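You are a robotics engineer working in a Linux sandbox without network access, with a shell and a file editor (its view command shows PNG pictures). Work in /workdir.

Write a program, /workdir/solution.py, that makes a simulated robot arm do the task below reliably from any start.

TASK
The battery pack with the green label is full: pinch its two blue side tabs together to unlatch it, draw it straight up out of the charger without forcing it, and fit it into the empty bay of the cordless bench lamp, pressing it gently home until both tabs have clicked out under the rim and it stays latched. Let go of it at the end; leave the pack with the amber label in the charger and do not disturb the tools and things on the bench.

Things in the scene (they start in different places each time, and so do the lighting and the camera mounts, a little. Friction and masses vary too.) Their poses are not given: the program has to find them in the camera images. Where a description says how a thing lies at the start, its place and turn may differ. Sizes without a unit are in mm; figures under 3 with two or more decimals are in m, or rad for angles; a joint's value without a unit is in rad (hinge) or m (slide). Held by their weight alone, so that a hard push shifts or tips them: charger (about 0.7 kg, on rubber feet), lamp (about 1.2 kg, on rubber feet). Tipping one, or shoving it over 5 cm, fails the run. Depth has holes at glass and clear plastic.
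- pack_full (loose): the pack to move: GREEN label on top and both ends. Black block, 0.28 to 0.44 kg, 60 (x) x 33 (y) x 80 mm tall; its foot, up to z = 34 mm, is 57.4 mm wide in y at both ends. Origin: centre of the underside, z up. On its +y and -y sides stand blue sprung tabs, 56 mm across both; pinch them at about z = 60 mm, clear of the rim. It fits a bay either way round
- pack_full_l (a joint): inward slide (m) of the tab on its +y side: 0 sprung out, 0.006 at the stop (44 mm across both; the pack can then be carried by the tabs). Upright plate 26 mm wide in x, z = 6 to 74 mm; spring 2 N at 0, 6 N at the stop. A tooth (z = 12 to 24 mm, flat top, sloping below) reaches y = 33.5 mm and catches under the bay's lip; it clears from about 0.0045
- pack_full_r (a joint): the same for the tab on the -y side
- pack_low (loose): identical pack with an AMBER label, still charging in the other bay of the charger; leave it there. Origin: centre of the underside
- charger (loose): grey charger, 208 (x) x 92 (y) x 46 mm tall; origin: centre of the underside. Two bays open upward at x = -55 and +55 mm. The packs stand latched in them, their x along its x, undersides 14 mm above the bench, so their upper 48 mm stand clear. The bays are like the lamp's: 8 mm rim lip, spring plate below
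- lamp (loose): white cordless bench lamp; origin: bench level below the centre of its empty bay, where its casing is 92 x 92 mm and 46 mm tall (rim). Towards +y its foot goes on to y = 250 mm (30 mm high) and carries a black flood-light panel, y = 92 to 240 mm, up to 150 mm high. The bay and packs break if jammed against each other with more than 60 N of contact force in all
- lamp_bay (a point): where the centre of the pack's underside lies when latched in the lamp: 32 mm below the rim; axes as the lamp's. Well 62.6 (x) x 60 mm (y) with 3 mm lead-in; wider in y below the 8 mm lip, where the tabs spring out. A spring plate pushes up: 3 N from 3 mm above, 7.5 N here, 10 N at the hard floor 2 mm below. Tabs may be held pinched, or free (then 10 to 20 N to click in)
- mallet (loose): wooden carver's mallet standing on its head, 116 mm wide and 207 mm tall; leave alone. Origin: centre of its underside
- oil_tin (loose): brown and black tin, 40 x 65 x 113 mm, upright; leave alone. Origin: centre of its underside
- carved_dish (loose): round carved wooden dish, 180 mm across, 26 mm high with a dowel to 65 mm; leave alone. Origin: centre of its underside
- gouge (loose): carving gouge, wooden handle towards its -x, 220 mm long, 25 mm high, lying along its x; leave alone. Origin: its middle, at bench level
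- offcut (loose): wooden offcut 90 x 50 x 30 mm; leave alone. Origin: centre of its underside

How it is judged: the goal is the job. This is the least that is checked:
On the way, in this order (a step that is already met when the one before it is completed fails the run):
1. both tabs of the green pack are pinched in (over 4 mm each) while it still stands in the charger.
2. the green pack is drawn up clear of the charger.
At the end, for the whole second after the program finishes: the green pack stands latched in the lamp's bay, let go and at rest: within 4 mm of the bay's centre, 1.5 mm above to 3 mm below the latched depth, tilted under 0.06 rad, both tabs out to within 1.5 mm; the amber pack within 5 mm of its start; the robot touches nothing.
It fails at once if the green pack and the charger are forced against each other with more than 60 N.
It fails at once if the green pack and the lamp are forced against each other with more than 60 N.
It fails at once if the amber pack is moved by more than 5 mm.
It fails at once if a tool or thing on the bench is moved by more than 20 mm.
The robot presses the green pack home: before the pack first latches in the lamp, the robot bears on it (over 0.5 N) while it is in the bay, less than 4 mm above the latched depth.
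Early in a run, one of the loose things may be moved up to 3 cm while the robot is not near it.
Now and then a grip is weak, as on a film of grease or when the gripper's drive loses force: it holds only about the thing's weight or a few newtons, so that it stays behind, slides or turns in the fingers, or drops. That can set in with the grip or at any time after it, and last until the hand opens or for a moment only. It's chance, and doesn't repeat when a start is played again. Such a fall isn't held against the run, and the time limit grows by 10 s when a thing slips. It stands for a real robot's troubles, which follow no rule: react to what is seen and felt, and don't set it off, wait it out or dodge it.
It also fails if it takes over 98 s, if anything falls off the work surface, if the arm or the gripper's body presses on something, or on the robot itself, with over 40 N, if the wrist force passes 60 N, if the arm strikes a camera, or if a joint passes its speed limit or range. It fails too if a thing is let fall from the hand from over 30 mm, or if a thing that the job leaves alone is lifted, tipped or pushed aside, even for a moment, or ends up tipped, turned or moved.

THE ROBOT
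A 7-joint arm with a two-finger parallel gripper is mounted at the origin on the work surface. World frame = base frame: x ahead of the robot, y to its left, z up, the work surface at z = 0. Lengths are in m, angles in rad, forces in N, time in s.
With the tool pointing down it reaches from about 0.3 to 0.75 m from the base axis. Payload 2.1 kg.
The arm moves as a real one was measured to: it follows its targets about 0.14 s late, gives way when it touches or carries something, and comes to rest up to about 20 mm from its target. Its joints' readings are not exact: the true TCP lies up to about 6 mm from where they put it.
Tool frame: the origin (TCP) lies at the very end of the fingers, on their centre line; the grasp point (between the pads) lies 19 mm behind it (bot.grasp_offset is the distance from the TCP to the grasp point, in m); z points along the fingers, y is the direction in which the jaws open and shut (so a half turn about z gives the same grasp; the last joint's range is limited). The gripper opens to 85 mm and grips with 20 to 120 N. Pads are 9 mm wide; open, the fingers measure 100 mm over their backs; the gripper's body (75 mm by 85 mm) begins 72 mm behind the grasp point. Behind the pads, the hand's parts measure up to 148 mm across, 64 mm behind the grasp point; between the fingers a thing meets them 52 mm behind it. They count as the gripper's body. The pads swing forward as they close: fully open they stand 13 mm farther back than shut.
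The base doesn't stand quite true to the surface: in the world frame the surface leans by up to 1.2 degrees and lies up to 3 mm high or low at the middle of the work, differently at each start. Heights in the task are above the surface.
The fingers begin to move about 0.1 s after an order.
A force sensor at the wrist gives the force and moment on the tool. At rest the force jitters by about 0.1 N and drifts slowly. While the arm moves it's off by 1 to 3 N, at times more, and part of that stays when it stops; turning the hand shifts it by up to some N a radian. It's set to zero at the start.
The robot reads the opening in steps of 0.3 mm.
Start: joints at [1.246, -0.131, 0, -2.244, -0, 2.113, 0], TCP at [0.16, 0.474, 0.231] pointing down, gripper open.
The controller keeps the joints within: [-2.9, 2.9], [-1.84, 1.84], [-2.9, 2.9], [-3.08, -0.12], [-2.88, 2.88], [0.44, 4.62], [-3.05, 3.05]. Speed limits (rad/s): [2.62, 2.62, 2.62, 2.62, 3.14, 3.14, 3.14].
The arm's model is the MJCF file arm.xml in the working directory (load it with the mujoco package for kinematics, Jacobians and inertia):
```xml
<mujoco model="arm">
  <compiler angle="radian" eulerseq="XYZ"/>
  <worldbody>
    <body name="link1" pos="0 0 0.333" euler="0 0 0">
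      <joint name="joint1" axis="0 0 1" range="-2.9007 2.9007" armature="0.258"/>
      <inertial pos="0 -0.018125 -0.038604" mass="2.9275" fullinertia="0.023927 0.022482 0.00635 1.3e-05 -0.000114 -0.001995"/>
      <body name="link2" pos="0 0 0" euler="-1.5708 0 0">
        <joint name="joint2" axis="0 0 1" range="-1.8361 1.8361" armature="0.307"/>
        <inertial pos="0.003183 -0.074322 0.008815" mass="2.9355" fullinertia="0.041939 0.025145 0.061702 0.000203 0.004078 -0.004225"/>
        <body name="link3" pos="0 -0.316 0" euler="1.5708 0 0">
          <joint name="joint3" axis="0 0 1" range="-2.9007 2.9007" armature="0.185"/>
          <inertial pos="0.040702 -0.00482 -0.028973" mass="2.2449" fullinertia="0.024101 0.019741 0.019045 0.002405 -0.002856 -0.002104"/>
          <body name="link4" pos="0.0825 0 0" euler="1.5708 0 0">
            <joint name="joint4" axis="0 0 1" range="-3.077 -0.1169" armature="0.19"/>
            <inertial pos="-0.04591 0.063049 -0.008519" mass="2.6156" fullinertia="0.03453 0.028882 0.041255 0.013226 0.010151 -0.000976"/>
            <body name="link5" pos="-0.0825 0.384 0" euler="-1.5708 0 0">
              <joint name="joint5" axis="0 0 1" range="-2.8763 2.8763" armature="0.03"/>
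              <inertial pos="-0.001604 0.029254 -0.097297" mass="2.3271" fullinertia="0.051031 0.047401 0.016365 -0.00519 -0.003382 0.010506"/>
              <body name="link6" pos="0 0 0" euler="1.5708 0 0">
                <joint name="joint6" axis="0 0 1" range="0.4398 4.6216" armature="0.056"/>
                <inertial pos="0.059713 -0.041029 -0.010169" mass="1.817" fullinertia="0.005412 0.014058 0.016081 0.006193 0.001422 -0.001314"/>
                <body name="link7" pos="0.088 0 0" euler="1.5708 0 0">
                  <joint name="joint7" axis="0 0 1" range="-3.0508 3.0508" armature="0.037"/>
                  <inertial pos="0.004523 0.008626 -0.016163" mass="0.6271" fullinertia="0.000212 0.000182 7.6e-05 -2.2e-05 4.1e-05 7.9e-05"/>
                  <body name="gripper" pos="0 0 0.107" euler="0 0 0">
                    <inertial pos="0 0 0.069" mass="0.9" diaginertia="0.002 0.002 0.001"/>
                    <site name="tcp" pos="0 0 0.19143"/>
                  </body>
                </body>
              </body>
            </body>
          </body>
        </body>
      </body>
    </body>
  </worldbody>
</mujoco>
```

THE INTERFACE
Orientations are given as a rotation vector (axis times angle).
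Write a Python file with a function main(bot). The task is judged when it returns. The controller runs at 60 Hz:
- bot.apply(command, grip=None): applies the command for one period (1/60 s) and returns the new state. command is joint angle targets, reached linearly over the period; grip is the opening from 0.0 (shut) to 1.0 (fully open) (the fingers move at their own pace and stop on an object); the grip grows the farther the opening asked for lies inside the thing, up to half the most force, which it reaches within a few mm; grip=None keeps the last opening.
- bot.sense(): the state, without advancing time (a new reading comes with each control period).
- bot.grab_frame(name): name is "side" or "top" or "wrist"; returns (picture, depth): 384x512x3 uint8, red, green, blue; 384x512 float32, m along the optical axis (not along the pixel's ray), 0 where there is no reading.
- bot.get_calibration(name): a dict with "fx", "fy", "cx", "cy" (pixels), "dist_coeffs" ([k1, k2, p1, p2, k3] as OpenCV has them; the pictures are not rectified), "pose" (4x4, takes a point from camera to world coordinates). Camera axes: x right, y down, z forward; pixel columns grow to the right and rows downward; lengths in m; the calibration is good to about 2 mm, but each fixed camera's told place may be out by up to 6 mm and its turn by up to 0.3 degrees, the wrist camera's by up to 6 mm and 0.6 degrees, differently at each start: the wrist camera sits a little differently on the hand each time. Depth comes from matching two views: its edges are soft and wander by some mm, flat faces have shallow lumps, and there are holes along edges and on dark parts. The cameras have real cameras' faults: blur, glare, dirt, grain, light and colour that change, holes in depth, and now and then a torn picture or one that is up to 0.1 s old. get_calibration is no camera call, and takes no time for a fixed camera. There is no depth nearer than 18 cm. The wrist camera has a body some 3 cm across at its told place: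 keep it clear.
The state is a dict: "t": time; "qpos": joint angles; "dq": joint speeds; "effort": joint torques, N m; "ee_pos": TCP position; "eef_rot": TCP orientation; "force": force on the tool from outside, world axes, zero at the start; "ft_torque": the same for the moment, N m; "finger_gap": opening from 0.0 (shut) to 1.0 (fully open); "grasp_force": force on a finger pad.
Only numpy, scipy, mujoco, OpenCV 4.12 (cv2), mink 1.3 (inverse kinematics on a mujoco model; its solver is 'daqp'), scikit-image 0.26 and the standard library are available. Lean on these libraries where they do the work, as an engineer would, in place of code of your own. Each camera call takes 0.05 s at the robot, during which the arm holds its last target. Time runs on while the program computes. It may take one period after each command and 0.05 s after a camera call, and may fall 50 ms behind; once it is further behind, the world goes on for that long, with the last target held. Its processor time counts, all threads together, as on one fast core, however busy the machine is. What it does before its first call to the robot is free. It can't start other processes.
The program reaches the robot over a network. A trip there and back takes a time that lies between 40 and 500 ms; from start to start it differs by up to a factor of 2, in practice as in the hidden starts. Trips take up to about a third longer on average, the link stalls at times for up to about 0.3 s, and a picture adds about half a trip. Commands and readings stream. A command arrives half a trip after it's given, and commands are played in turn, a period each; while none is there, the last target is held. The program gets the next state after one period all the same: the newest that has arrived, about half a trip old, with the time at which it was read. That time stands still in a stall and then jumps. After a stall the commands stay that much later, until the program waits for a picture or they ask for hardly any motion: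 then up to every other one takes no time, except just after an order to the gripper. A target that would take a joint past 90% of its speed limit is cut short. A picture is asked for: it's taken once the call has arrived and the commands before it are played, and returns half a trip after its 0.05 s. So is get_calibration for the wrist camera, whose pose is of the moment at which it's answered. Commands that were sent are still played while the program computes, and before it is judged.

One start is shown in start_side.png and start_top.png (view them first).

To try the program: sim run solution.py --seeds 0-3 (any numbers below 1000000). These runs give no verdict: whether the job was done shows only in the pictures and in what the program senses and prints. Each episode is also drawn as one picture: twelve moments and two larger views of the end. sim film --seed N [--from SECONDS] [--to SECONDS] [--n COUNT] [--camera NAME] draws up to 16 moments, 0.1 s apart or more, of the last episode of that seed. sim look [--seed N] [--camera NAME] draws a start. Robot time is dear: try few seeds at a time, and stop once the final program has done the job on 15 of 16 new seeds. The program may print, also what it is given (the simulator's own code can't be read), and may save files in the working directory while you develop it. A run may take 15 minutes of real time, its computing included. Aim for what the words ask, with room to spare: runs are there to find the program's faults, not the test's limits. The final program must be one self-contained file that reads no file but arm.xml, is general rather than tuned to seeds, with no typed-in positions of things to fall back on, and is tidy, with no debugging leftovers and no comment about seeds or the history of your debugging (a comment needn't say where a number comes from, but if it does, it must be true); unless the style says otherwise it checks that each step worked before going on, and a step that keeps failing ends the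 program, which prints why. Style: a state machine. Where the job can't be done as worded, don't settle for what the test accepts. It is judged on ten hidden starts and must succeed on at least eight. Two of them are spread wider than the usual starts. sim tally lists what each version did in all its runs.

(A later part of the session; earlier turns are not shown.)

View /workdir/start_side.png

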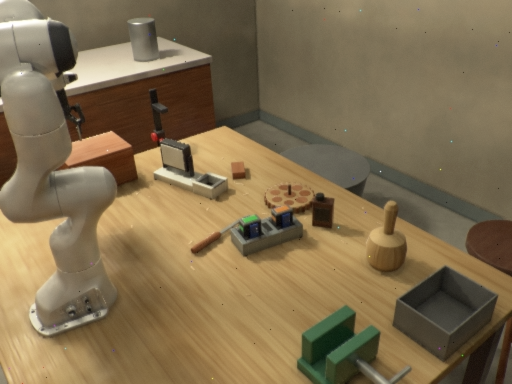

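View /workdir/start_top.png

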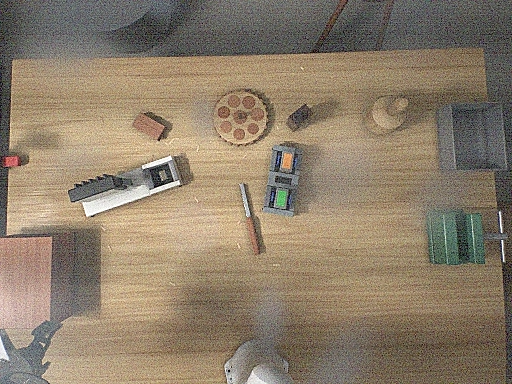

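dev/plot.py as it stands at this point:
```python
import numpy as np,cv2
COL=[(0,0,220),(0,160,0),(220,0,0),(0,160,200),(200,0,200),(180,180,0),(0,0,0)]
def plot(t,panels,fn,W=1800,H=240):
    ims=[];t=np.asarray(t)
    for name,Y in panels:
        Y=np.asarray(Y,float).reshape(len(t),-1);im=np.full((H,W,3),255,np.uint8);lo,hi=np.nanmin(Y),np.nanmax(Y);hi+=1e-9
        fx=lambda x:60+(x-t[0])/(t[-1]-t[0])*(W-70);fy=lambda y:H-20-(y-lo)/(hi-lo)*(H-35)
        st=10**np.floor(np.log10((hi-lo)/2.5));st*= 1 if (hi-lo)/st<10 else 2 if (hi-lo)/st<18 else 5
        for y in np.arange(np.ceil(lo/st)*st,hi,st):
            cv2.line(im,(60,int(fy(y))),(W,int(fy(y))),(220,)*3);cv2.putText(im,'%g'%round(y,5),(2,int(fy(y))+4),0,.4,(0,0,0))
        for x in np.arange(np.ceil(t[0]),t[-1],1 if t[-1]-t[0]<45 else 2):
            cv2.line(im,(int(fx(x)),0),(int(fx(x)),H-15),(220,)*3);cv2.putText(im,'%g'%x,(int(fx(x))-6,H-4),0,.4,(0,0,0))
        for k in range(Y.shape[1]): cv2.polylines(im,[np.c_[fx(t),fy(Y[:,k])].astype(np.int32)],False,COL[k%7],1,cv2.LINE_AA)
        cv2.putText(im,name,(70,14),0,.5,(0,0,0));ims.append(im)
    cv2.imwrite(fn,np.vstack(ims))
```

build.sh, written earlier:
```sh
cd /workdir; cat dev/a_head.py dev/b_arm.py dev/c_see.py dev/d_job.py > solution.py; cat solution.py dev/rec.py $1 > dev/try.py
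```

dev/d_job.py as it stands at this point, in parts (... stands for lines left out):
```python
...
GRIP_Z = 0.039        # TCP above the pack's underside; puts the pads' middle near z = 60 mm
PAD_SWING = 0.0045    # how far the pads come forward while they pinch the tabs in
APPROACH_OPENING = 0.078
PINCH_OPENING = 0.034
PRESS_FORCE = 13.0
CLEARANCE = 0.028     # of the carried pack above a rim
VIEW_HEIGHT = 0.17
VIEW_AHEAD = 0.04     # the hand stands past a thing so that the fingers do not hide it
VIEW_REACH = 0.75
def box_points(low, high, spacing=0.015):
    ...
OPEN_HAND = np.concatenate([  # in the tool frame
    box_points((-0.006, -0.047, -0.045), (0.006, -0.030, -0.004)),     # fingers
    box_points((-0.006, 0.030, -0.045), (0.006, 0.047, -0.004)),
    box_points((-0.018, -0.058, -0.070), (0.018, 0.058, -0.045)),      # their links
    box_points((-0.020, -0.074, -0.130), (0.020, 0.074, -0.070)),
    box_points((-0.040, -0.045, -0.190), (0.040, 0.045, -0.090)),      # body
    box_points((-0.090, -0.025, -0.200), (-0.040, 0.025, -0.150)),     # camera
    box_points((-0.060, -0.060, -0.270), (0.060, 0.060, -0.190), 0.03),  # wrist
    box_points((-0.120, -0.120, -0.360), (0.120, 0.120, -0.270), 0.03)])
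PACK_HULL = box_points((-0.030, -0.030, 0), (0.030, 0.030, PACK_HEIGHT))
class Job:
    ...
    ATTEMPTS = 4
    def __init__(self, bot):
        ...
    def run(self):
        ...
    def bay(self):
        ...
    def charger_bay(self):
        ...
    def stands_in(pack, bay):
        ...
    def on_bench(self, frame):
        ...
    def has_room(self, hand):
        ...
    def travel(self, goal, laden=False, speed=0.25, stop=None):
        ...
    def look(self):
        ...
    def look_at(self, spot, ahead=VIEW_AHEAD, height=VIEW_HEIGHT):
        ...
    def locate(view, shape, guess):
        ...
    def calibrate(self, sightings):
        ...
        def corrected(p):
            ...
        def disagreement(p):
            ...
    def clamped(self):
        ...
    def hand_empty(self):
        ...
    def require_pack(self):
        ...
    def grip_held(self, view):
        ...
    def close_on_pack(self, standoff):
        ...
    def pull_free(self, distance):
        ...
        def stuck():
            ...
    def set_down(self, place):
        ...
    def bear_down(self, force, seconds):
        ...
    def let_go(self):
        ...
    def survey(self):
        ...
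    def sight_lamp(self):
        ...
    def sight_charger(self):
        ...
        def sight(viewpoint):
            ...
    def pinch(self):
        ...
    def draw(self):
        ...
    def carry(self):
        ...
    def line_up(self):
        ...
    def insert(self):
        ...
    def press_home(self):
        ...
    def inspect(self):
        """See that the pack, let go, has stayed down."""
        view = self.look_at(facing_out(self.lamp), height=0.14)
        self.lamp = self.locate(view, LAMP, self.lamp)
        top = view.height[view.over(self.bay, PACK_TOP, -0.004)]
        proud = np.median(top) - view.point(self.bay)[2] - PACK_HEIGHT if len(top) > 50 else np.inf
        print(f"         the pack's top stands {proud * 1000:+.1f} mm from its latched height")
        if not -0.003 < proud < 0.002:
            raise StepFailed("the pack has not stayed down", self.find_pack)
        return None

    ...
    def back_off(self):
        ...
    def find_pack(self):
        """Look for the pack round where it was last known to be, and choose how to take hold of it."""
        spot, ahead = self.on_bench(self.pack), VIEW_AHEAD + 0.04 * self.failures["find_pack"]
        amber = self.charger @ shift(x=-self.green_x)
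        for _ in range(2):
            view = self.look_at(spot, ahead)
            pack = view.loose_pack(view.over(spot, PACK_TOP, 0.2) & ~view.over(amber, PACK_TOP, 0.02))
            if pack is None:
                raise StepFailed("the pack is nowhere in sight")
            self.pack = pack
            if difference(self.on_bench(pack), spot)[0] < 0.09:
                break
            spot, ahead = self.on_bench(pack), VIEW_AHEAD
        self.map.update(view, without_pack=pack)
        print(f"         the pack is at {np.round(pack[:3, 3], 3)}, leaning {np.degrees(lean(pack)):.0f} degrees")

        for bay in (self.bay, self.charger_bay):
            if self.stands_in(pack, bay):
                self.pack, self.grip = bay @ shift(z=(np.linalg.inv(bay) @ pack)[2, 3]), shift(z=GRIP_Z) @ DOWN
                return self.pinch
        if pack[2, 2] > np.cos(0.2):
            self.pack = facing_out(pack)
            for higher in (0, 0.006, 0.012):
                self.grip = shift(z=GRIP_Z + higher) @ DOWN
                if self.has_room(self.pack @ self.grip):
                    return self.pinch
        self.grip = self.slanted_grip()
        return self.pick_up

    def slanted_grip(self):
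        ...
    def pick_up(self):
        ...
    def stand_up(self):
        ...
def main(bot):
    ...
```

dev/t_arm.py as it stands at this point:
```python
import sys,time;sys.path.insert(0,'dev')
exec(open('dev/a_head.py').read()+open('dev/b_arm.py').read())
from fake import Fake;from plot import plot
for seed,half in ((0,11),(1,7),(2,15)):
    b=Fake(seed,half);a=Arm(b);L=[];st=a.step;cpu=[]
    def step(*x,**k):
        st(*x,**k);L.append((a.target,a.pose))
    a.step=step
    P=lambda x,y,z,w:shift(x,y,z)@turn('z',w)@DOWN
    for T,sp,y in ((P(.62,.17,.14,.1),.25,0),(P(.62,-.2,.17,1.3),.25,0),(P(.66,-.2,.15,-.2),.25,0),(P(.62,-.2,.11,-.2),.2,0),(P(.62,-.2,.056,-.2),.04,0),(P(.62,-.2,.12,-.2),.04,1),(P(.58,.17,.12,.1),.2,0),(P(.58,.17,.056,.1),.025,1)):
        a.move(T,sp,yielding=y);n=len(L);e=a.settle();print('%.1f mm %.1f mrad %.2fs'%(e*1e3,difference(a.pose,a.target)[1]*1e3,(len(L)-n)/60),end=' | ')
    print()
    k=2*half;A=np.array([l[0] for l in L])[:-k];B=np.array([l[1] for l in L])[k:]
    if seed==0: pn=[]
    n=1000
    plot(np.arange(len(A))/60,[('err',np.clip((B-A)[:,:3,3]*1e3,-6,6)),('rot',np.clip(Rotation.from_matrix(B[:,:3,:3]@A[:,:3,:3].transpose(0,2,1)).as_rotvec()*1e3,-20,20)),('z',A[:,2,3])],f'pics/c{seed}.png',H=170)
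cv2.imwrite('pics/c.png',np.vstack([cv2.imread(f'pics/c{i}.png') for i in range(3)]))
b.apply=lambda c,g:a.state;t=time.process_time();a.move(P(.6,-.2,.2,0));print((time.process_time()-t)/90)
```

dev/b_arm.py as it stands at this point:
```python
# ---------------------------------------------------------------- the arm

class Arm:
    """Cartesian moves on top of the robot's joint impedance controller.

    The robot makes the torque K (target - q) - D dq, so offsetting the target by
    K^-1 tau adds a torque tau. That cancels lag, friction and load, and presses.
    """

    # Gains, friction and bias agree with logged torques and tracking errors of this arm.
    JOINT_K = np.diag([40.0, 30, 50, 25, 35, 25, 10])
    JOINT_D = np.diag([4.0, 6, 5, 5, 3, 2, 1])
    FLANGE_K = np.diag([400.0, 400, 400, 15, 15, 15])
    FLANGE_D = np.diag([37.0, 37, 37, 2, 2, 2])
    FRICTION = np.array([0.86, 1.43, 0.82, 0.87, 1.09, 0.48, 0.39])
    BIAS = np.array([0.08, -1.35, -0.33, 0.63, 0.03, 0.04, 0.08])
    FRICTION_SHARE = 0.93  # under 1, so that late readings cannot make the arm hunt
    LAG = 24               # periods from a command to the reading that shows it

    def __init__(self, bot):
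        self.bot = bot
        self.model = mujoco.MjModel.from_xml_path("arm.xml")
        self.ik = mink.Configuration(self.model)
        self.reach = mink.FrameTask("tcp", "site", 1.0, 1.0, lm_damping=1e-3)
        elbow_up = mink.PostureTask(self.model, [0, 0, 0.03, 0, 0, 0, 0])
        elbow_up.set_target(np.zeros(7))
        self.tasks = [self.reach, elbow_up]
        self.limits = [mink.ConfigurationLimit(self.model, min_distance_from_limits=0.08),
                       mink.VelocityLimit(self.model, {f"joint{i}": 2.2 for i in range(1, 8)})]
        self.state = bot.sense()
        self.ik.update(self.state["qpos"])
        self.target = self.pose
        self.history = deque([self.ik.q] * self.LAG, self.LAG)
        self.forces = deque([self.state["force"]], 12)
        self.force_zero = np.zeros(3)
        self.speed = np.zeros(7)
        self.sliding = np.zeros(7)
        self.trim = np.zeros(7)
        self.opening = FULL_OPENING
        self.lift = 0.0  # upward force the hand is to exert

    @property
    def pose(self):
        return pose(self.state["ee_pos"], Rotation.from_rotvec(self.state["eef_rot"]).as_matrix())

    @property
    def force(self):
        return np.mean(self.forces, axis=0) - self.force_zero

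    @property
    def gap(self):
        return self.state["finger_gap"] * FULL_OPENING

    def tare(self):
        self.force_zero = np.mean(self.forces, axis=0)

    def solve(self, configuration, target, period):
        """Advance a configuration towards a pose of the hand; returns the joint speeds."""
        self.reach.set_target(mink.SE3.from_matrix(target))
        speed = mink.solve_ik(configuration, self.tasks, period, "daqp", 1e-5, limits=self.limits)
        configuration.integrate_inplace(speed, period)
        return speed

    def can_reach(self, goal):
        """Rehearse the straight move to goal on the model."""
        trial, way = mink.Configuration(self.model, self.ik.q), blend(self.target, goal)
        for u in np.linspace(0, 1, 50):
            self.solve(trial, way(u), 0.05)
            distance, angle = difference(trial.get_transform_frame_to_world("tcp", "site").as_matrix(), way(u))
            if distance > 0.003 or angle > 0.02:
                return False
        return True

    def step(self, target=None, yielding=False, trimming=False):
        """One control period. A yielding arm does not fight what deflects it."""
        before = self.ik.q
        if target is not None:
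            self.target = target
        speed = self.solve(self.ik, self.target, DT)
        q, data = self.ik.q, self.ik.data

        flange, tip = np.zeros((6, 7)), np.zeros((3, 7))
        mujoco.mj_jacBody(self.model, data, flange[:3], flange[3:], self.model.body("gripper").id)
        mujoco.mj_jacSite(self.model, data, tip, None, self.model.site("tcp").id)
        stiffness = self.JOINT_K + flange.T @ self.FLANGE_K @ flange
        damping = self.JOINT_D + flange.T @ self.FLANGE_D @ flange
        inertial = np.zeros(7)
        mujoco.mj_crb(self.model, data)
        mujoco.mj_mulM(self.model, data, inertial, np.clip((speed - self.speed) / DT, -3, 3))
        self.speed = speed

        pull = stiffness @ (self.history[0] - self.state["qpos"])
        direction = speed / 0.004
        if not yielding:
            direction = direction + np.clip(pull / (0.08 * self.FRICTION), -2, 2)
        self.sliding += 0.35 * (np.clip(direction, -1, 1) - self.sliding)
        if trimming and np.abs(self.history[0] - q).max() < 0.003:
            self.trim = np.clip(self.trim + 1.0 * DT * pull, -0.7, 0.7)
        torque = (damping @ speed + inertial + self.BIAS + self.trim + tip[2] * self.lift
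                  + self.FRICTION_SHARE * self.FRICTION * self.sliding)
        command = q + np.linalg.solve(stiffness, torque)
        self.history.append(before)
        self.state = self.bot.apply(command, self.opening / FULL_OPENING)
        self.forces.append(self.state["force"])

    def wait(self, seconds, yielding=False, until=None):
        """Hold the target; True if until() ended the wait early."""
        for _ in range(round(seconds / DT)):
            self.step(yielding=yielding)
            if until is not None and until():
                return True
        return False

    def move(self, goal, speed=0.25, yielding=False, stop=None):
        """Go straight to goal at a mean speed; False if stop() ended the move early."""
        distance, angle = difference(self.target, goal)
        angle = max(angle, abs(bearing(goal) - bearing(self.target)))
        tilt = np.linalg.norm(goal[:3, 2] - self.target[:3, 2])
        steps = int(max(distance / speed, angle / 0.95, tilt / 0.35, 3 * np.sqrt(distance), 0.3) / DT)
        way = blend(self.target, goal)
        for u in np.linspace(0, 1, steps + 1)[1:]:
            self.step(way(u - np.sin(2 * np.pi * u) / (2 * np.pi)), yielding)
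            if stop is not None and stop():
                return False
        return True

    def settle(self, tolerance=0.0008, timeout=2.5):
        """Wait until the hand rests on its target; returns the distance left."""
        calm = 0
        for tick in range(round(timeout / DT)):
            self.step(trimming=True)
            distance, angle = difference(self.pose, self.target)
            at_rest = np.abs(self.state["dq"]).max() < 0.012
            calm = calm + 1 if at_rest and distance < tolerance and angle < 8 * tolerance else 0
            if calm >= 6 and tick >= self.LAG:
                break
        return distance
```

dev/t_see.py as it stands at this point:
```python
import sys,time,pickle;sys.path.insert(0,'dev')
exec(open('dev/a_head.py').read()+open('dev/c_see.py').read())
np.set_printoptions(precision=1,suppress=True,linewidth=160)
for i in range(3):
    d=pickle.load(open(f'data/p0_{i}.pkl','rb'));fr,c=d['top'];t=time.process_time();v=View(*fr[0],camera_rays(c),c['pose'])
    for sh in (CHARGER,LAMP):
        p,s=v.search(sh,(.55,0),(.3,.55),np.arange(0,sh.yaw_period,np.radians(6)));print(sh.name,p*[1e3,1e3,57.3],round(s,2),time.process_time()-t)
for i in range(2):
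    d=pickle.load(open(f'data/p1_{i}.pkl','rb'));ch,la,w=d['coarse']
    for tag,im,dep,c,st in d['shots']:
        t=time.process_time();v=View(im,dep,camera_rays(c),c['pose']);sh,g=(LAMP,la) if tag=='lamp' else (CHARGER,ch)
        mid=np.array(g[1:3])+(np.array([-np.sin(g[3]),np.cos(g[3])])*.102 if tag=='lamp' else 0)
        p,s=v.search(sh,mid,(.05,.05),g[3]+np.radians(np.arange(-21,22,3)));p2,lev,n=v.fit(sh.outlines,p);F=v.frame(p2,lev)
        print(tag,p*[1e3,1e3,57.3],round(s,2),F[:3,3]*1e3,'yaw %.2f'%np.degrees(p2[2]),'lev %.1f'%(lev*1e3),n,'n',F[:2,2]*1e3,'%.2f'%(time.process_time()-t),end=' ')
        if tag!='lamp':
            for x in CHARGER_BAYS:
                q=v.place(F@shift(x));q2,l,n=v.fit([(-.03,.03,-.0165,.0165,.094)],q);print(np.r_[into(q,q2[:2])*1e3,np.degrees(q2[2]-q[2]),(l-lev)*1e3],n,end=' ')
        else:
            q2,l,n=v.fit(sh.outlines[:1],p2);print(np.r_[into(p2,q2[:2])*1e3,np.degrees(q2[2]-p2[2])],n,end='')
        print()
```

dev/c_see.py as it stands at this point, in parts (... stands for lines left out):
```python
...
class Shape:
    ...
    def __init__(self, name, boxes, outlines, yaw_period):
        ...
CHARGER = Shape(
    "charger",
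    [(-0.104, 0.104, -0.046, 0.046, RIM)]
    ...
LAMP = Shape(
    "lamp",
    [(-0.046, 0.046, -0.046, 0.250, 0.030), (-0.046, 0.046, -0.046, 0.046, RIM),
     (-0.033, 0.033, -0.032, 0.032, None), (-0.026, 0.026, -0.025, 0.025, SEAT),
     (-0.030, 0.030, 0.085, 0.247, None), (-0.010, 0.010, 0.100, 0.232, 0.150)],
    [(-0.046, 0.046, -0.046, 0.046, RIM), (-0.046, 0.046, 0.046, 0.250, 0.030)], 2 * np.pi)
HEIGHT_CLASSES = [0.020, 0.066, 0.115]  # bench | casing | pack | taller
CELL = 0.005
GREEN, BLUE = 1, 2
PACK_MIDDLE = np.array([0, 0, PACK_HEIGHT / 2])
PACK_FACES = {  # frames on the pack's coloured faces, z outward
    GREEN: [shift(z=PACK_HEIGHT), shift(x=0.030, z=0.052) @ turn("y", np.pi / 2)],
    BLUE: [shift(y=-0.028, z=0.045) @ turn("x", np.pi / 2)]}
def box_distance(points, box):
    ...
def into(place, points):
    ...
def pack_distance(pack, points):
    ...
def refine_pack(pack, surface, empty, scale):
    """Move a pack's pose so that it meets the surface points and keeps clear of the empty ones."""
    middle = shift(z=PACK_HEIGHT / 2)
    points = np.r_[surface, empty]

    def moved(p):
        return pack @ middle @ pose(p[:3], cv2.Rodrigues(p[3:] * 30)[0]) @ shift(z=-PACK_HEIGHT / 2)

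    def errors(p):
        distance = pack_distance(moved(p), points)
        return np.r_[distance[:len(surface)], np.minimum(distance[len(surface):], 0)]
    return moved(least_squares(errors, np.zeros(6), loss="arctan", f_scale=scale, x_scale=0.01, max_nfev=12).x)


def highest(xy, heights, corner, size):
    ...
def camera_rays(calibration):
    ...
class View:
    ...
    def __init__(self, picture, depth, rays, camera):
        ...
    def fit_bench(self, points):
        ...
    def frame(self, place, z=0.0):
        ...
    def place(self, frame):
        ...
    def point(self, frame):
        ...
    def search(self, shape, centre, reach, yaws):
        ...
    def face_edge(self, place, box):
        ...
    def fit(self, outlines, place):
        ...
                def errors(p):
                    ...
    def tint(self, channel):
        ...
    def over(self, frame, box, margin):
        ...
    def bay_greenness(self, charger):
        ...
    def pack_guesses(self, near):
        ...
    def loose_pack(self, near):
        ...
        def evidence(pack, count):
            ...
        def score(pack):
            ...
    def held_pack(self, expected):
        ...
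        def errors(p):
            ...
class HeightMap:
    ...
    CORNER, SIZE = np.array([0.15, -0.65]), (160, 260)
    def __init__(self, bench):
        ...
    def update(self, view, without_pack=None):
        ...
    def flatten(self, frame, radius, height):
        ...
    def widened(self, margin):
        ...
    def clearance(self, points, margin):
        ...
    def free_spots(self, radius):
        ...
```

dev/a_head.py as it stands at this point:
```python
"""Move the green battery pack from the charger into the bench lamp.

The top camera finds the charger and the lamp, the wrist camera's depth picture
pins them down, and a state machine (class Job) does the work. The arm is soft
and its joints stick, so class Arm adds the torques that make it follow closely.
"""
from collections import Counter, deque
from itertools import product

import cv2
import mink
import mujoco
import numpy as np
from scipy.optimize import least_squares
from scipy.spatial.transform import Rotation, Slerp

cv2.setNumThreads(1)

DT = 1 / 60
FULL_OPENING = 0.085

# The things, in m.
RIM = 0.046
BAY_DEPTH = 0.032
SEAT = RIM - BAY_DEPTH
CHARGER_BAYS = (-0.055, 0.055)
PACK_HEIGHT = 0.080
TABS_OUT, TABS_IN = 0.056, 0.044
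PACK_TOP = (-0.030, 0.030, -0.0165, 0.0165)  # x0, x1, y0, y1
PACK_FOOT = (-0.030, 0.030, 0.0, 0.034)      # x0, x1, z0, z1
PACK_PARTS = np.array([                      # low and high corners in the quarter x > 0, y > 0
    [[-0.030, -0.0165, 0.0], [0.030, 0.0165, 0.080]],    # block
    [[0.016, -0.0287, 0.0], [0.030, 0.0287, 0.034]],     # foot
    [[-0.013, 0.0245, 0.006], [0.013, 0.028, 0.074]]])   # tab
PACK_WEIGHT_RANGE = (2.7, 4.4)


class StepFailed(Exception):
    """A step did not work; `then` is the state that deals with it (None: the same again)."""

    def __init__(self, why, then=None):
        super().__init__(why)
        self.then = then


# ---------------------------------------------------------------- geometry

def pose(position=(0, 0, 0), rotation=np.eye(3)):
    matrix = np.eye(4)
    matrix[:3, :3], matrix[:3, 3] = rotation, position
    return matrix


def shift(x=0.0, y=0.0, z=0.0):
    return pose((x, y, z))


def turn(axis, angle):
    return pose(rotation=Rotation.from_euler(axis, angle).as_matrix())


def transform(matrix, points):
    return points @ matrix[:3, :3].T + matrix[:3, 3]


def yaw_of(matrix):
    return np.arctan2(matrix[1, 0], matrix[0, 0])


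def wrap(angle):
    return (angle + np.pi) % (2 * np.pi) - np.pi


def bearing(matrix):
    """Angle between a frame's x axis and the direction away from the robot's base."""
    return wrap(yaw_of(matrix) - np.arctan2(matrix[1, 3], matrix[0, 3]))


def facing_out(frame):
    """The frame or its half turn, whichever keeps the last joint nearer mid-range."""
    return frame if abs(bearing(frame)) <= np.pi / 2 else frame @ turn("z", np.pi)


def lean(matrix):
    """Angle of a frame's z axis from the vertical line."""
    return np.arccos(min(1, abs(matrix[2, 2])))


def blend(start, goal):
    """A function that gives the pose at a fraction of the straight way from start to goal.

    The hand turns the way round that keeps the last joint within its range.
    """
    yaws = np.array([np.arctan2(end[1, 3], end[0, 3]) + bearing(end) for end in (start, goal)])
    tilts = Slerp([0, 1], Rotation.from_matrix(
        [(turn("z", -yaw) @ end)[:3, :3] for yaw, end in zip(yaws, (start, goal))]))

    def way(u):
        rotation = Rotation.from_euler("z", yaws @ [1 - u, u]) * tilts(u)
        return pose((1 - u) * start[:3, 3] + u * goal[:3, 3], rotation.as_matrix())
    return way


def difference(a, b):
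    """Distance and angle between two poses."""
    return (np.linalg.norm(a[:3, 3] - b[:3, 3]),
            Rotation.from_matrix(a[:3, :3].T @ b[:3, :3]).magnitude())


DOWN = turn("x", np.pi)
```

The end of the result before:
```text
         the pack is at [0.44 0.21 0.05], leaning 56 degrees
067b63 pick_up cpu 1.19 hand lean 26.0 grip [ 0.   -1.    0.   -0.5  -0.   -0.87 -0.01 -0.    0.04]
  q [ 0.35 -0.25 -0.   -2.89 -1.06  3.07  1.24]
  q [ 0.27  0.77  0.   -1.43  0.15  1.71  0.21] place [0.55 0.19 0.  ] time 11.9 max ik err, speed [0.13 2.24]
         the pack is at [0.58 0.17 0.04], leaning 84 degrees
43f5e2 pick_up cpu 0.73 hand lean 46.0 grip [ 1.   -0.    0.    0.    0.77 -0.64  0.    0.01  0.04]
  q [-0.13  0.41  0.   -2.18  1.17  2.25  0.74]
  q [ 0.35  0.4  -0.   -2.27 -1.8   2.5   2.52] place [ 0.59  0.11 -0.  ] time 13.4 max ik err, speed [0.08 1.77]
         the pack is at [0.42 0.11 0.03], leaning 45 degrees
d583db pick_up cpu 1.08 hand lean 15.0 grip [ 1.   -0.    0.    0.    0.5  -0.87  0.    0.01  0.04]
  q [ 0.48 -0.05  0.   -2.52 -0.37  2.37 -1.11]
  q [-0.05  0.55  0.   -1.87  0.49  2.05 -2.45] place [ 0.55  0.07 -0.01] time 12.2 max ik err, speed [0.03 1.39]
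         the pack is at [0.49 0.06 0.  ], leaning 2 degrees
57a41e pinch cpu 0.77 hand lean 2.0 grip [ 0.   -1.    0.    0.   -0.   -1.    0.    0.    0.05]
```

```bash
cd /workdir; python - <<'E'
p='dev/d_job.py';s=open(p).read()
a="        if pack[2, 2] > np.cos(0.2):\n            self.pack = facing_out(pack)\n"
assert a in s
s=s.replace(a,'''        if pack[2, 2] > np.cos(0.2):
            if lean(np.linalg.inv(view.bench) @ pack) < 0.05:
                top = pack @ shift(z=PACK_HEIGHT)
                pack = pose(top[:3, 3], view.frame(view.place(top))[:3, :3]) @ shift(z=-PACK_HEIGHT)
            self.pack = facing_out(pack)
''')
open(p,'w').write(s)
E
sh dev/build.sh dev/hook_drop.py; sim run dev/try.py --seeds 11-14
```

```text
seed 11: ran (49.4 s, 1.18 s of it while the program computed)
  peaks (forces smoothed over 0.04 s; joint_speed as a share of its limit): {'wrist_N': 11.31, 'joint_speed': 0.61}
  printed:
    /workdir/data/r_16a4bd.pkl
      0.0 s  survey
      0.0 s  sight_lamp
      4.2 s  sight_charger
     10.0 s  pinch
     15.1 s  draw
     18.7 s  carry
    HOOK drop at 0.27078431372549017 [ 0.5498 -0.0276]
             failed: the pack has left the fingers
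     20.2 s  back_off
     21.6 s  find_pack
             the pack is at [ 0.53   0.085 -0.007], leaning 1 degrees
     23.8 s  pinch
     29.8 s  draw
     33.4 s  carry
     35.0 s  line_up
             the lamp is not where it was
     38.9 s  insert
     41.4 s  press_home
             the tabs follow the fingers with 3.2 N
     45.9 s  inspect
             the pack's top stands +1.0 mm from its latched height
     47.8 s  done: the green pack is latched in the lamp
seed 12: ran (69.53 s, 2.43 s of it while the program computed)
  peaks (forces smoothed over 0.04 s; joint_speed as a share of its limit): {'wrist_N': 12.85, 'joint_speed': 0.89}
  printed:
    /workdir/data/r_f1ca51.pkl
      0.0 s  survey
      0.0 s  sight_lamp
      4.9 s  sight_charger
     10.3 s  pinch
     15.5 s  draw
     19.0 s  carry
    HOOK drop at 0.6029411764705882 [ 0.4905 -0.0803]
             failed: the pack has left the fingers
     20.6 s  back_off
     22.0 s  find_pack
             the pack is at [0.465 0.016 0.056], leaning 66 degrees
     23.8 s  pick_up
     34.7 s  stand_up
     42.3 s  back_off
     43.7 s  find_pack
             the pack is at [0.597 0.074 0.005], leaning 1 degrees
     47.7 s  pinch
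     52.9 s  draw
     56.4 s  carry
     57.5 s  line_up
     59.3 s  insert
     61.7 s  press_home
             the tabs follow the fingers with 3.1 N
     66.3 s  inspect
             the pack's top stands +0.8 mm from its latched height
     67.9 s  done: the green pack is latched in the lamp
seed 13: ran (76.34 s, 2.14 s of it while the program computed)
  peaks (forces smoothed over 0.04 s; joint_speed as a share of its limit): {'wrist_N': 10.88, 'joint_speed': 0.9}
  printed:
    /workdir/data/r_e838ad.pkl
      0.0 s  survey
      0.0 s  sight_lamp
      6.0 s  sight_charger
     11.8 s  pinch
     17.0 s  draw
     20.5 s  carry
    HOOK drop at 0.39705882352941174 [ 0.5585 -0.0874]
             failed: the pack has left the fingers
     21.8 s  back_off
     23.1 s  find_pack
             the pack is at [ 0.693 -0.013  0.032], leaning 90 degrees
     27.8 s  pick_up
     37.8 s  stand_up
     45.3 s  back_off
     46.6 s  find_pack
             the pack is at [0.432 0.073 0.005], leaning 1 degrees
     52.3 s  pinch
     58.2 s  draw
     61.8 s  carry
     63.5 s  line_up
     66.1 s  insert
     68.6 s  press_home
             the tabs follow the fingers with 3.2 N
     73.2 s  inspect
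             the pack's top stands +0.8 mm from its latched height
     74.7 s  done: the green pack is latched in the lamp
seed 14: ran (65.86 s, 1.92 s of it while the program computed)
  peaks (forces smoothed over 0.04 s; joint_speed as a share of its limit): {'wrist_N': 10.48, 'joint_speed': 0.61}
  printed:
    /workdir/data/r_3c718f.pkl
      0.0 s  survey
      0.0 s  sight_lamp
      5.9 s  sight_charger
     11.6 s  pinch
     16.8 s  draw
     20.4 s  carry
    HOOK drop at 0.5370588235294117 [ 0.5479 -0.0976]
             failed: the pack has left the fingers
     22.2 s  back_off
     23.6 s  find_pack
             the pack is at [ 0.56  -0.025  0.012], leaning 25 degrees
     25.6 s  pick_up
     34.7 s  stand_up
     39.3 s  back_off
     40.6 s  find_pack
             the pack is at [ 0.551 -0.127  0.001], leaning 1 degrees
     42.6 s  pinch
     48.2 s  draw
     51.7 s  carry
     53.2 s  line_up
     55.5 s  insert
     57.9 s  press_home
             the tabs follow the fingers with 3.2 N
     62.5 s  inspect
             the pack's top stands +1.1 mm from its latched height
     64.1 s  done: the green pack is latched in the lamp
seed 11 drawn, picture: /workdir/pics/film_19_11.png
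seed 12 drawn, picture: /workdir/pics/film_19_12.png
seed 13 drawn, picture: /workdir/pics/film_19_13.png
seed 14 drawn, picture: /workdir/pics/film_19_14.png
4 run
```

View /workdir/pics/film_19_13.png

```bash
cd /workdir; python - <<'E'
import pickle,numpy as np,sys
sys.path.insert(0,'dev');from plot import plot
np.set_printoptions(precision=2,suppress=True,linewidth=200)
P=[]
for n in ('f1ca51','e838ad'):
    L=pickle.load(open(f'data/r_{n}.pkl','rb'))['log'];g=lambda k:np.array([l[k] for l in L]);t=g('t');dq=g('dq')/np.array([2.62]*4+[3.14]*3)
    i,j=np.unravel_index(abs(dq).argmax(),dq.shape);print(n,t[i],j,dq[i],g('qpos')[i],g('qpos').min(0),g('qpos').max(0))
    k=(t>19)&(t<50);import cv2
    plot(t[k],[('dq',dq[k]),('q',g('qpos')[k]),('err',np.clip(g('ee_pos')-g('T')[np.maximum(np.arange(len(t))-24,0),:3,3],-.03,.03)[k]*1e3),('f',g('force')[k])],f'pics/c{n}.png',H=190);P.append(cv2.imread(f'pics/c{n}.png'))
cv2.imwrite('pics/b.png',np.vstack(P))
E
```

View /workdir/pics/b.png

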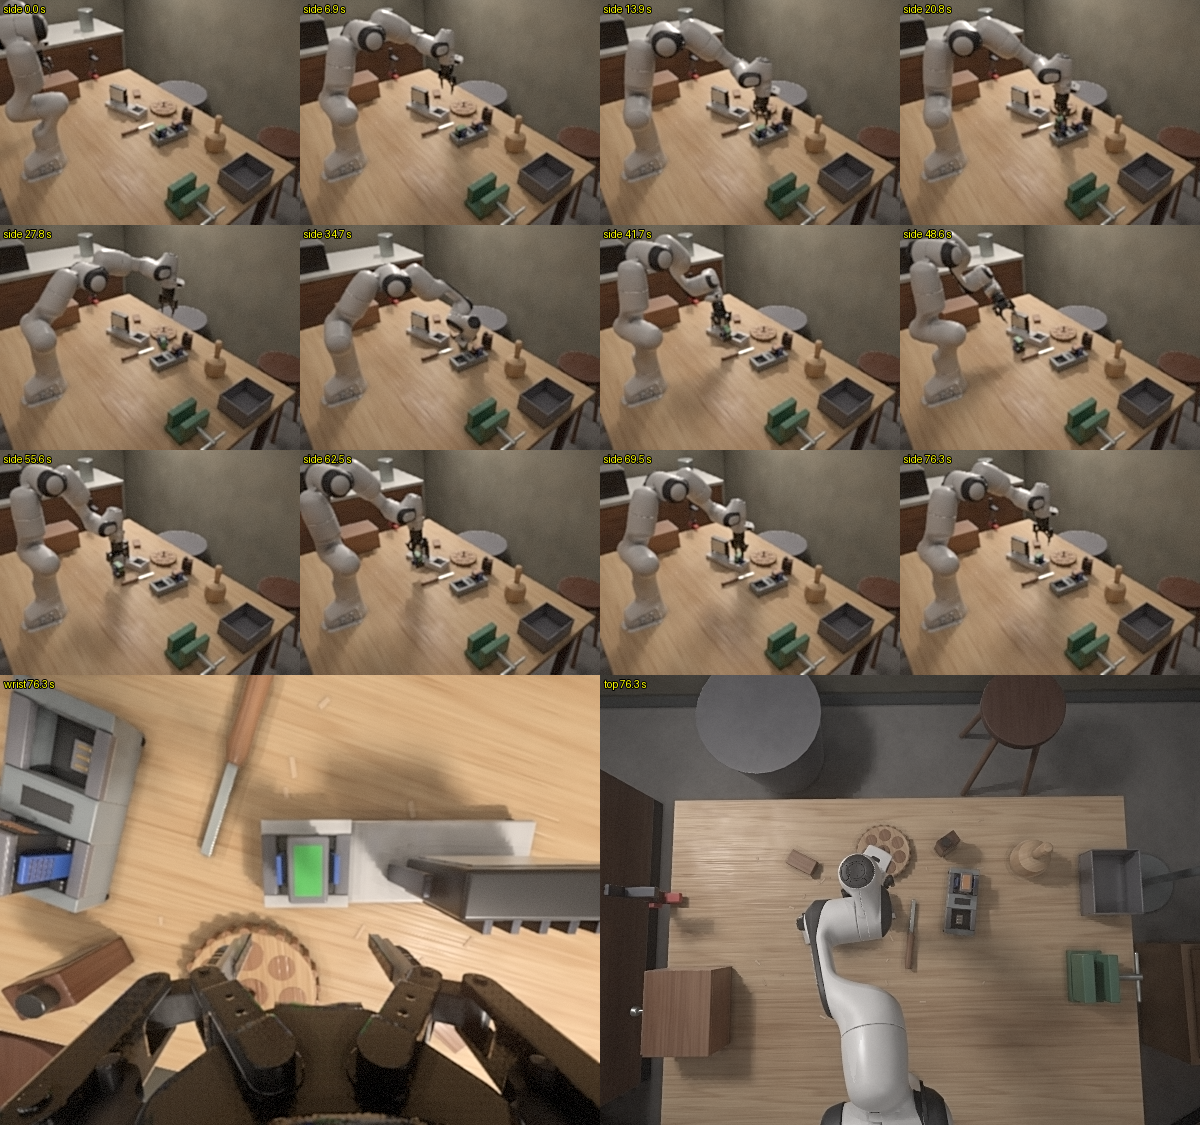

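```text
f1ca51 46.3333 2 [ 0.85  0.04 -0.89  0.11  0.29 -0.1  -0.37] [-0.16  0.29  0.28 -1.9  -0.12  2.23  0.3 ] [-0.54 -0.5  -0.01 -2.88 -1.69  1.75 -0.3 ] [ 1.25  0.6   0.71 -1.68  0.    2.67  2.38]
e838ad 50.775 0 [-0.9  -0.01  0.87 -0.    0.16 -0.01 -0.2 ] [ 0.33 -0.18 -0.08 -2.44  0.02  2.25 -1.31] [-0.37 -1.1  -1.25 -2.83 -1.07  1.64 -1.41] [ 1.43  0.86  0.08 -1.01  1.05  2.71  2.64]
```

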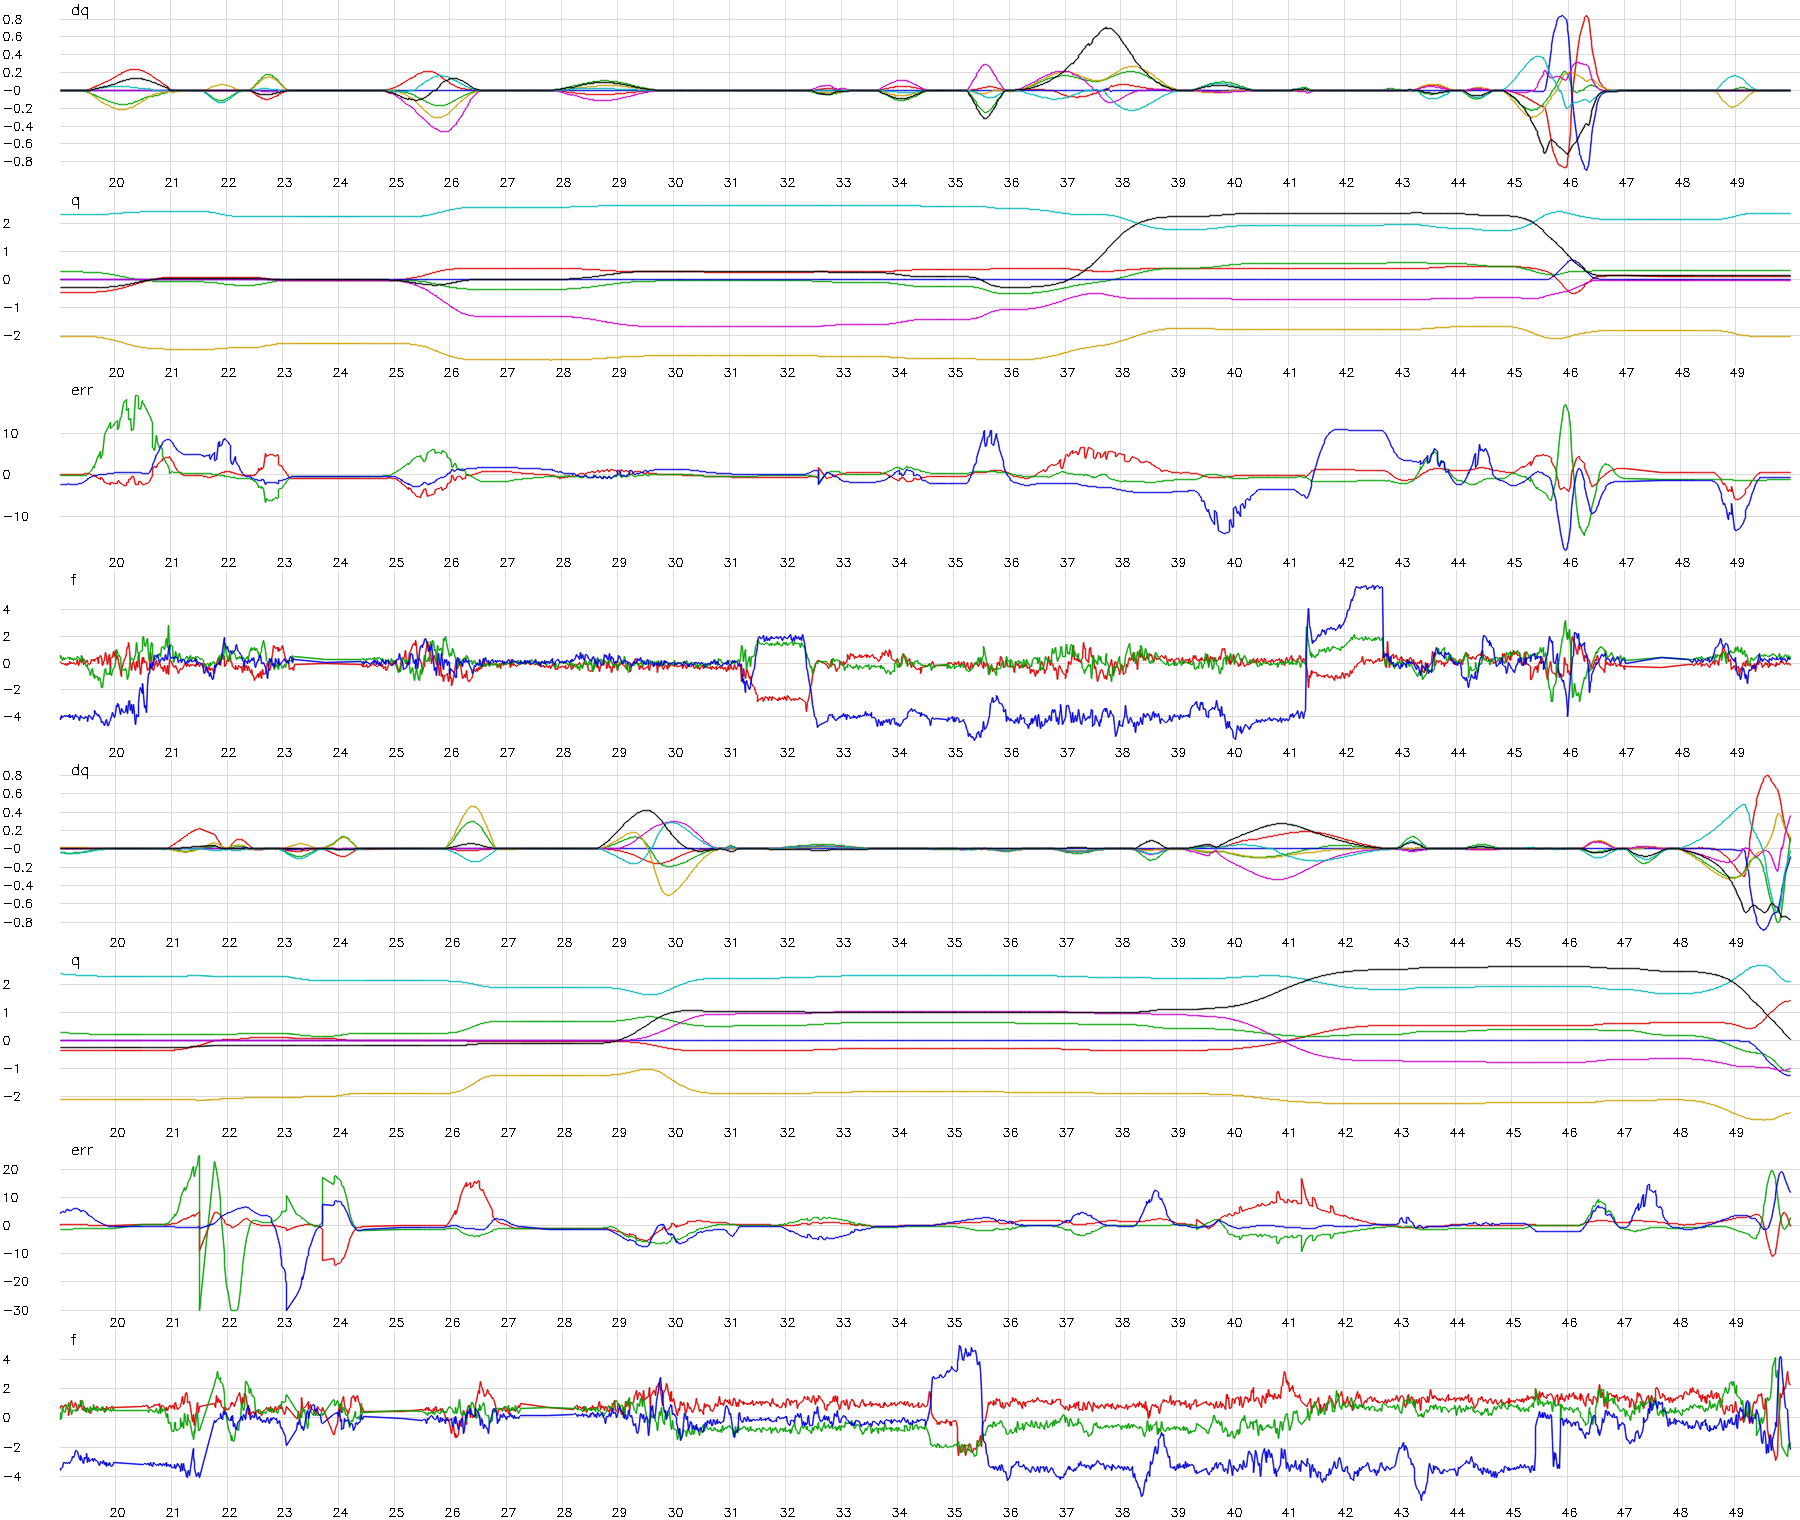

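```bash
cd /workdir; python - <<'E'
def rep(a,b):
    global s
    assert a in s,a
    s=s.replace(a,b)
def between(a,b,new):
    global s
    i=s.index(a);j=s.index(b,i) if b else len(s);s=s[:i]+new+s[j:]
p='dev/b_arm.py';s=open(p).read()
between("    def can_reach","    def step(self",'''    def rehearse(self, goal, steps=40):
        """Try the straight move to goal on the model.

        Returns the worst position error and the greatest joint speed, were the move to take 1 s.
        """
        trial, way = mink.Configuration(self.model, self.ik.q), blend(self.target, goal)
        error = pace = 0.0
        for u in np.linspace(0, 1, steps + 1)[1:]:
            pace = max(pace, steps * np.abs(self.solve(trial, way(u), 1.0)).max())
            error = max(error, np.linalg.norm(trial.data.site("tcp").xpos - way(u)[:3, 3]))
        return error, pace

    def can_reach(self, goal):
        error, pace = self.rehearse(goal)
        return error < 0.003 and pace < 4.5

''')
between("        distance, angle = difference(self.target, goal)\n        angle","        way = blend(self.target, goal)\n        for u in np.linspace(0, 1, steps + 1)[1:]:\n            self.step",'''        distance = difference(self.target, goal)[0]
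        pace = min(self.rehearse(goal, steps=16)[1], 6.0)
        steps = int(max(distance / speed, 2 * pace / self.PEAK_JOINT_SPEED, 3 * np.sqrt(distance), 0.3) / DT)
''')
rep("    LAG = 24 ","    PEAK_JOINT_SPEED = 1.5\n    LAG = 24 ")
rep('''                       mink.VelocityLimit(self.model, {f"joint{i}": 2.2 for i in range(1, 8)})]''','''                       mink.VelocityLimit(self.model, {f"joint{i}": 0.6 if i == 3 else 1.9 for i in range(1, 8)})]''')
open(p,'w').write(s)
p='dev/c_see.py';s=open(p).read()
rep('''    middle = shift(z=PACK_HEIGHT / 2)
    points = np.r_''','''    if len(surface) < 10:
        return pack
    middle = shift(z=PACK_HEIGHT / 2)
    points = np.r_''')
open(p,'w').write(s)
p='dev/a_head.py';s=open(p).read()
rep("TABS_OUT, TABS_IN","LABEL_HEIGHT = 0.081  # the label of a latched pack reads 1 mm above the block's top\nTABS_OUT, TABS_IN")
open(p,'w').write(s)
p='dev/d_job.py';s=open(p).read()
rep("view.point(self.bay)[2] - PACK_HEIGHT","view.point(self.bay)[2] - LABEL_HEIGHT");rep("proud < 0.002","proud < 0.0012")
open(p,'w').write(s)
E
cat > dev/hook_weak.py <<'E'
import os, inspect as _i
_H = dict(n=0, k=0, mode=None)
_MODES = [('draw', 50, 400, .0545), ('carry', 70, 9, .058), ('line_up', 10, 900, .053), ('insert', 30, 900, .055)]
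def _hook(r, c, g):
    if _H['mode'] is None:
        for k in range(99):
            try: os.close(os.open('/workdir/data/tok%d' % k, os.O_CREAT | os.O_EXCL)); break
            except FileExistsError: pass
        _H['mode'] = _MODES[k % len(_MODES)]; print('HOOK', _H['mode'])
    st, after, dur, gap = _H['mode']
    f, names = _i.currentframe(), []
    while f: names.append(f.f_code.co_name); f = f.f_back
    if st in names: _H['k'] += 1
    if _H['k'] >= after and _H['n'] < dur:
        _H['n'] += 1
        if g * .085 > .06: _H['n'] = dur
        g = max(g, gap / .085)
    return c, g
E
rm -f data/tok*; sh dev/build.sh dev/hook_weak.py; python dev/t8.py 067b63 43f5e2 d583db | grep place; sim run dev/try.py --seeds 15-18
```

```text
  q [ 0.25  0.98 -0.   -1.08  0.17  1.41  0.21] place [0.55 0.19 0.  ] time 12.8 max ik err, speed [0.05 1.27]
  q [ 0.35  0.4  -0.   -2.27 -1.8   2.5   2.52] place [ 0.59  0.11 -0.  ] time 16.2 max ik err, speed [0.04 1.13]
  q [-0.05  0.55  0.   -1.87  0.49  2.05 -2.45] place [ 0.55  0.07 -0.01] time 12.4 max ik err, speed [0.03 1.36]
seed 15: ran (51.84 s, 1.77 s of it while the program computed)
  peaks (forces smoothed over 0.04 s; joint_speed as a share of its limit): {'wrist_N': 10.08, 'joint_speed': 0.48}
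  printed:
    /workdir/data/r_85ab36.pkl
      0.0 s  survey
      0.0 s  sight_lamp
    HOOK ('insert', 30, 900, 0.055)
      4.8 s  sight_charger
     11.7 s  pinch
     17.3 s  draw
     21.0 s  carry
     23.1 s  line_up
             the lamp is not where it was
     28.2 s  insert
     30.7 s  press_home
             the tabs follow the fingers with 1.1 N
             failed: the tabs did not click out
     34.0 s  back_off
     35.2 s  find_pack
             the pack is at [0.563 0.158 0.019], leaning 3 degrees
     37.7 s  pinch
     43.8 s  press_home
             the tabs follow the fingers with 3.2 N
     48.3 s  inspect
             the pack's top stands -0.1 mm from its latched height
     50.2 s  done: the green pack is latched in the lamp
seed 16: ran (46.09 s, 1.38 s of it while the program computed)
  peaks (forces smoothed over 0.04 s; joint_speed as a share of its limit): {'wrist_N': 9.34, 'joint_speed': 0.48}
  printed:
    /workdir/data/r_a1425c.pkl
      0.0 s  survey
      0.0 s  sight_lamp
    HOOK ('line_up', 10, 900, 0.053)
      4.2 s  sight_charger
     10.0 s  pinch
     15.2 s  draw
     18.8 s  carry
     20.7 s  line_up
     23.2 s  insert
     25.6 s  press_home
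             the tabs follow the fingers with 0.6 N
             failed: the tabs did not click out
     28.9 s  back_off
     30.2 s  find_pack
             the pack is at [0.421 0.146 0.028], leaning 1 degrees
     32.0 s  pinch
     37.9 s  press_home
             the tabs follow the fingers with 3.1 N
     42.5 s  inspect
             the pack's top stands -0.2 mm from its latched height
     44.5 s  done: the green pack is latched in the lamp
seed 17: ran (52.08 s, 1.73 s of it while the program computed)
  peaks (forces smoothed over 0.04 s; joint_speed as a share of its limit): {'wrist_N': 9.47, 'joint_speed': 0.47}
  printed:
    /workdir/data/r_23c84f.pkl
      0.0 s  survey
      0.0 s  sight_lamp
    HOOK ('draw', 50, 400, 0.0545)
      4.5 s  sight_charger
     10.6 s  pinch
     16.4 s  draw
             failed: the grip is slipping, so the pack was put back
     23.2 s  back_off
     24.6 s  find_pack
             the pack is at [ 0.643 -0.248  0.027], leaning 2 degrees
     26.2 s  pinch
     32.3 s  draw
     35.8 s  carry
     38.0 s  line_up
             the lamp is not where it was
     41.6 s  insert
     44.0 s  press_home
             the tabs follow the fingers with 3.1 N
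     48.6 s  inspect
             the pack's top stands -0.3 mm from its latched height
     50.5 s  done: the green pack is latched in the lamp
seed 18: ran (70.55 s, 1.86 s of it while the program computed)
  peaks (forces smoothed over 0.04 s; joint_speed as a share of its limit): {'wrist_N': 11.71, 'joint_speed': 0.47}
  printed:
    /workdir/data/r_37c204.pkl
      0.0 s  survey
      0.0 s  sight_lamp
    HOOK ('carry', 70, 9, 0.058)
      4.5 s  sight_charger
     10.6 s  pinch
     15.8 s  draw
     19.2 s  carry
             failed: the pack has left the fingers
     20.9 s  back_off
     22.2 s  find_pack
             the pack is at [ 0.356 -0.004  0.031], leaning 90 degrees
     24.0 s  pick_up
     34.2 s  stand_up
     42.4 s  back_off
     43.7 s  find_pack
             the pack is at [ 0.394 -0.122  0.001], leaning 1 degrees
     47.1 s  pinch
     52.6 s  draw
     56.0 s  carry
     58.3 s  line_up
     60.1 s  insert
     62.6 s  press_home
             the tabs follow the fingers with 3.1 N
     67.1 s  inspect
             the pack's top stands +0.1 mm from its latched height
     69.0 s  done: the green pack is latched in the lamp
seed 15 drawn, picture: /workdir/pics/film_23_15.png
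seed 16 drawn, picture: /workdir/pics/film_23_16.png
seed 17 drawn, picture: /workdir/pics/film_23_17.png
seed 18 drawn, picture: /workdir/pics/film_23_18.png
4 run
```

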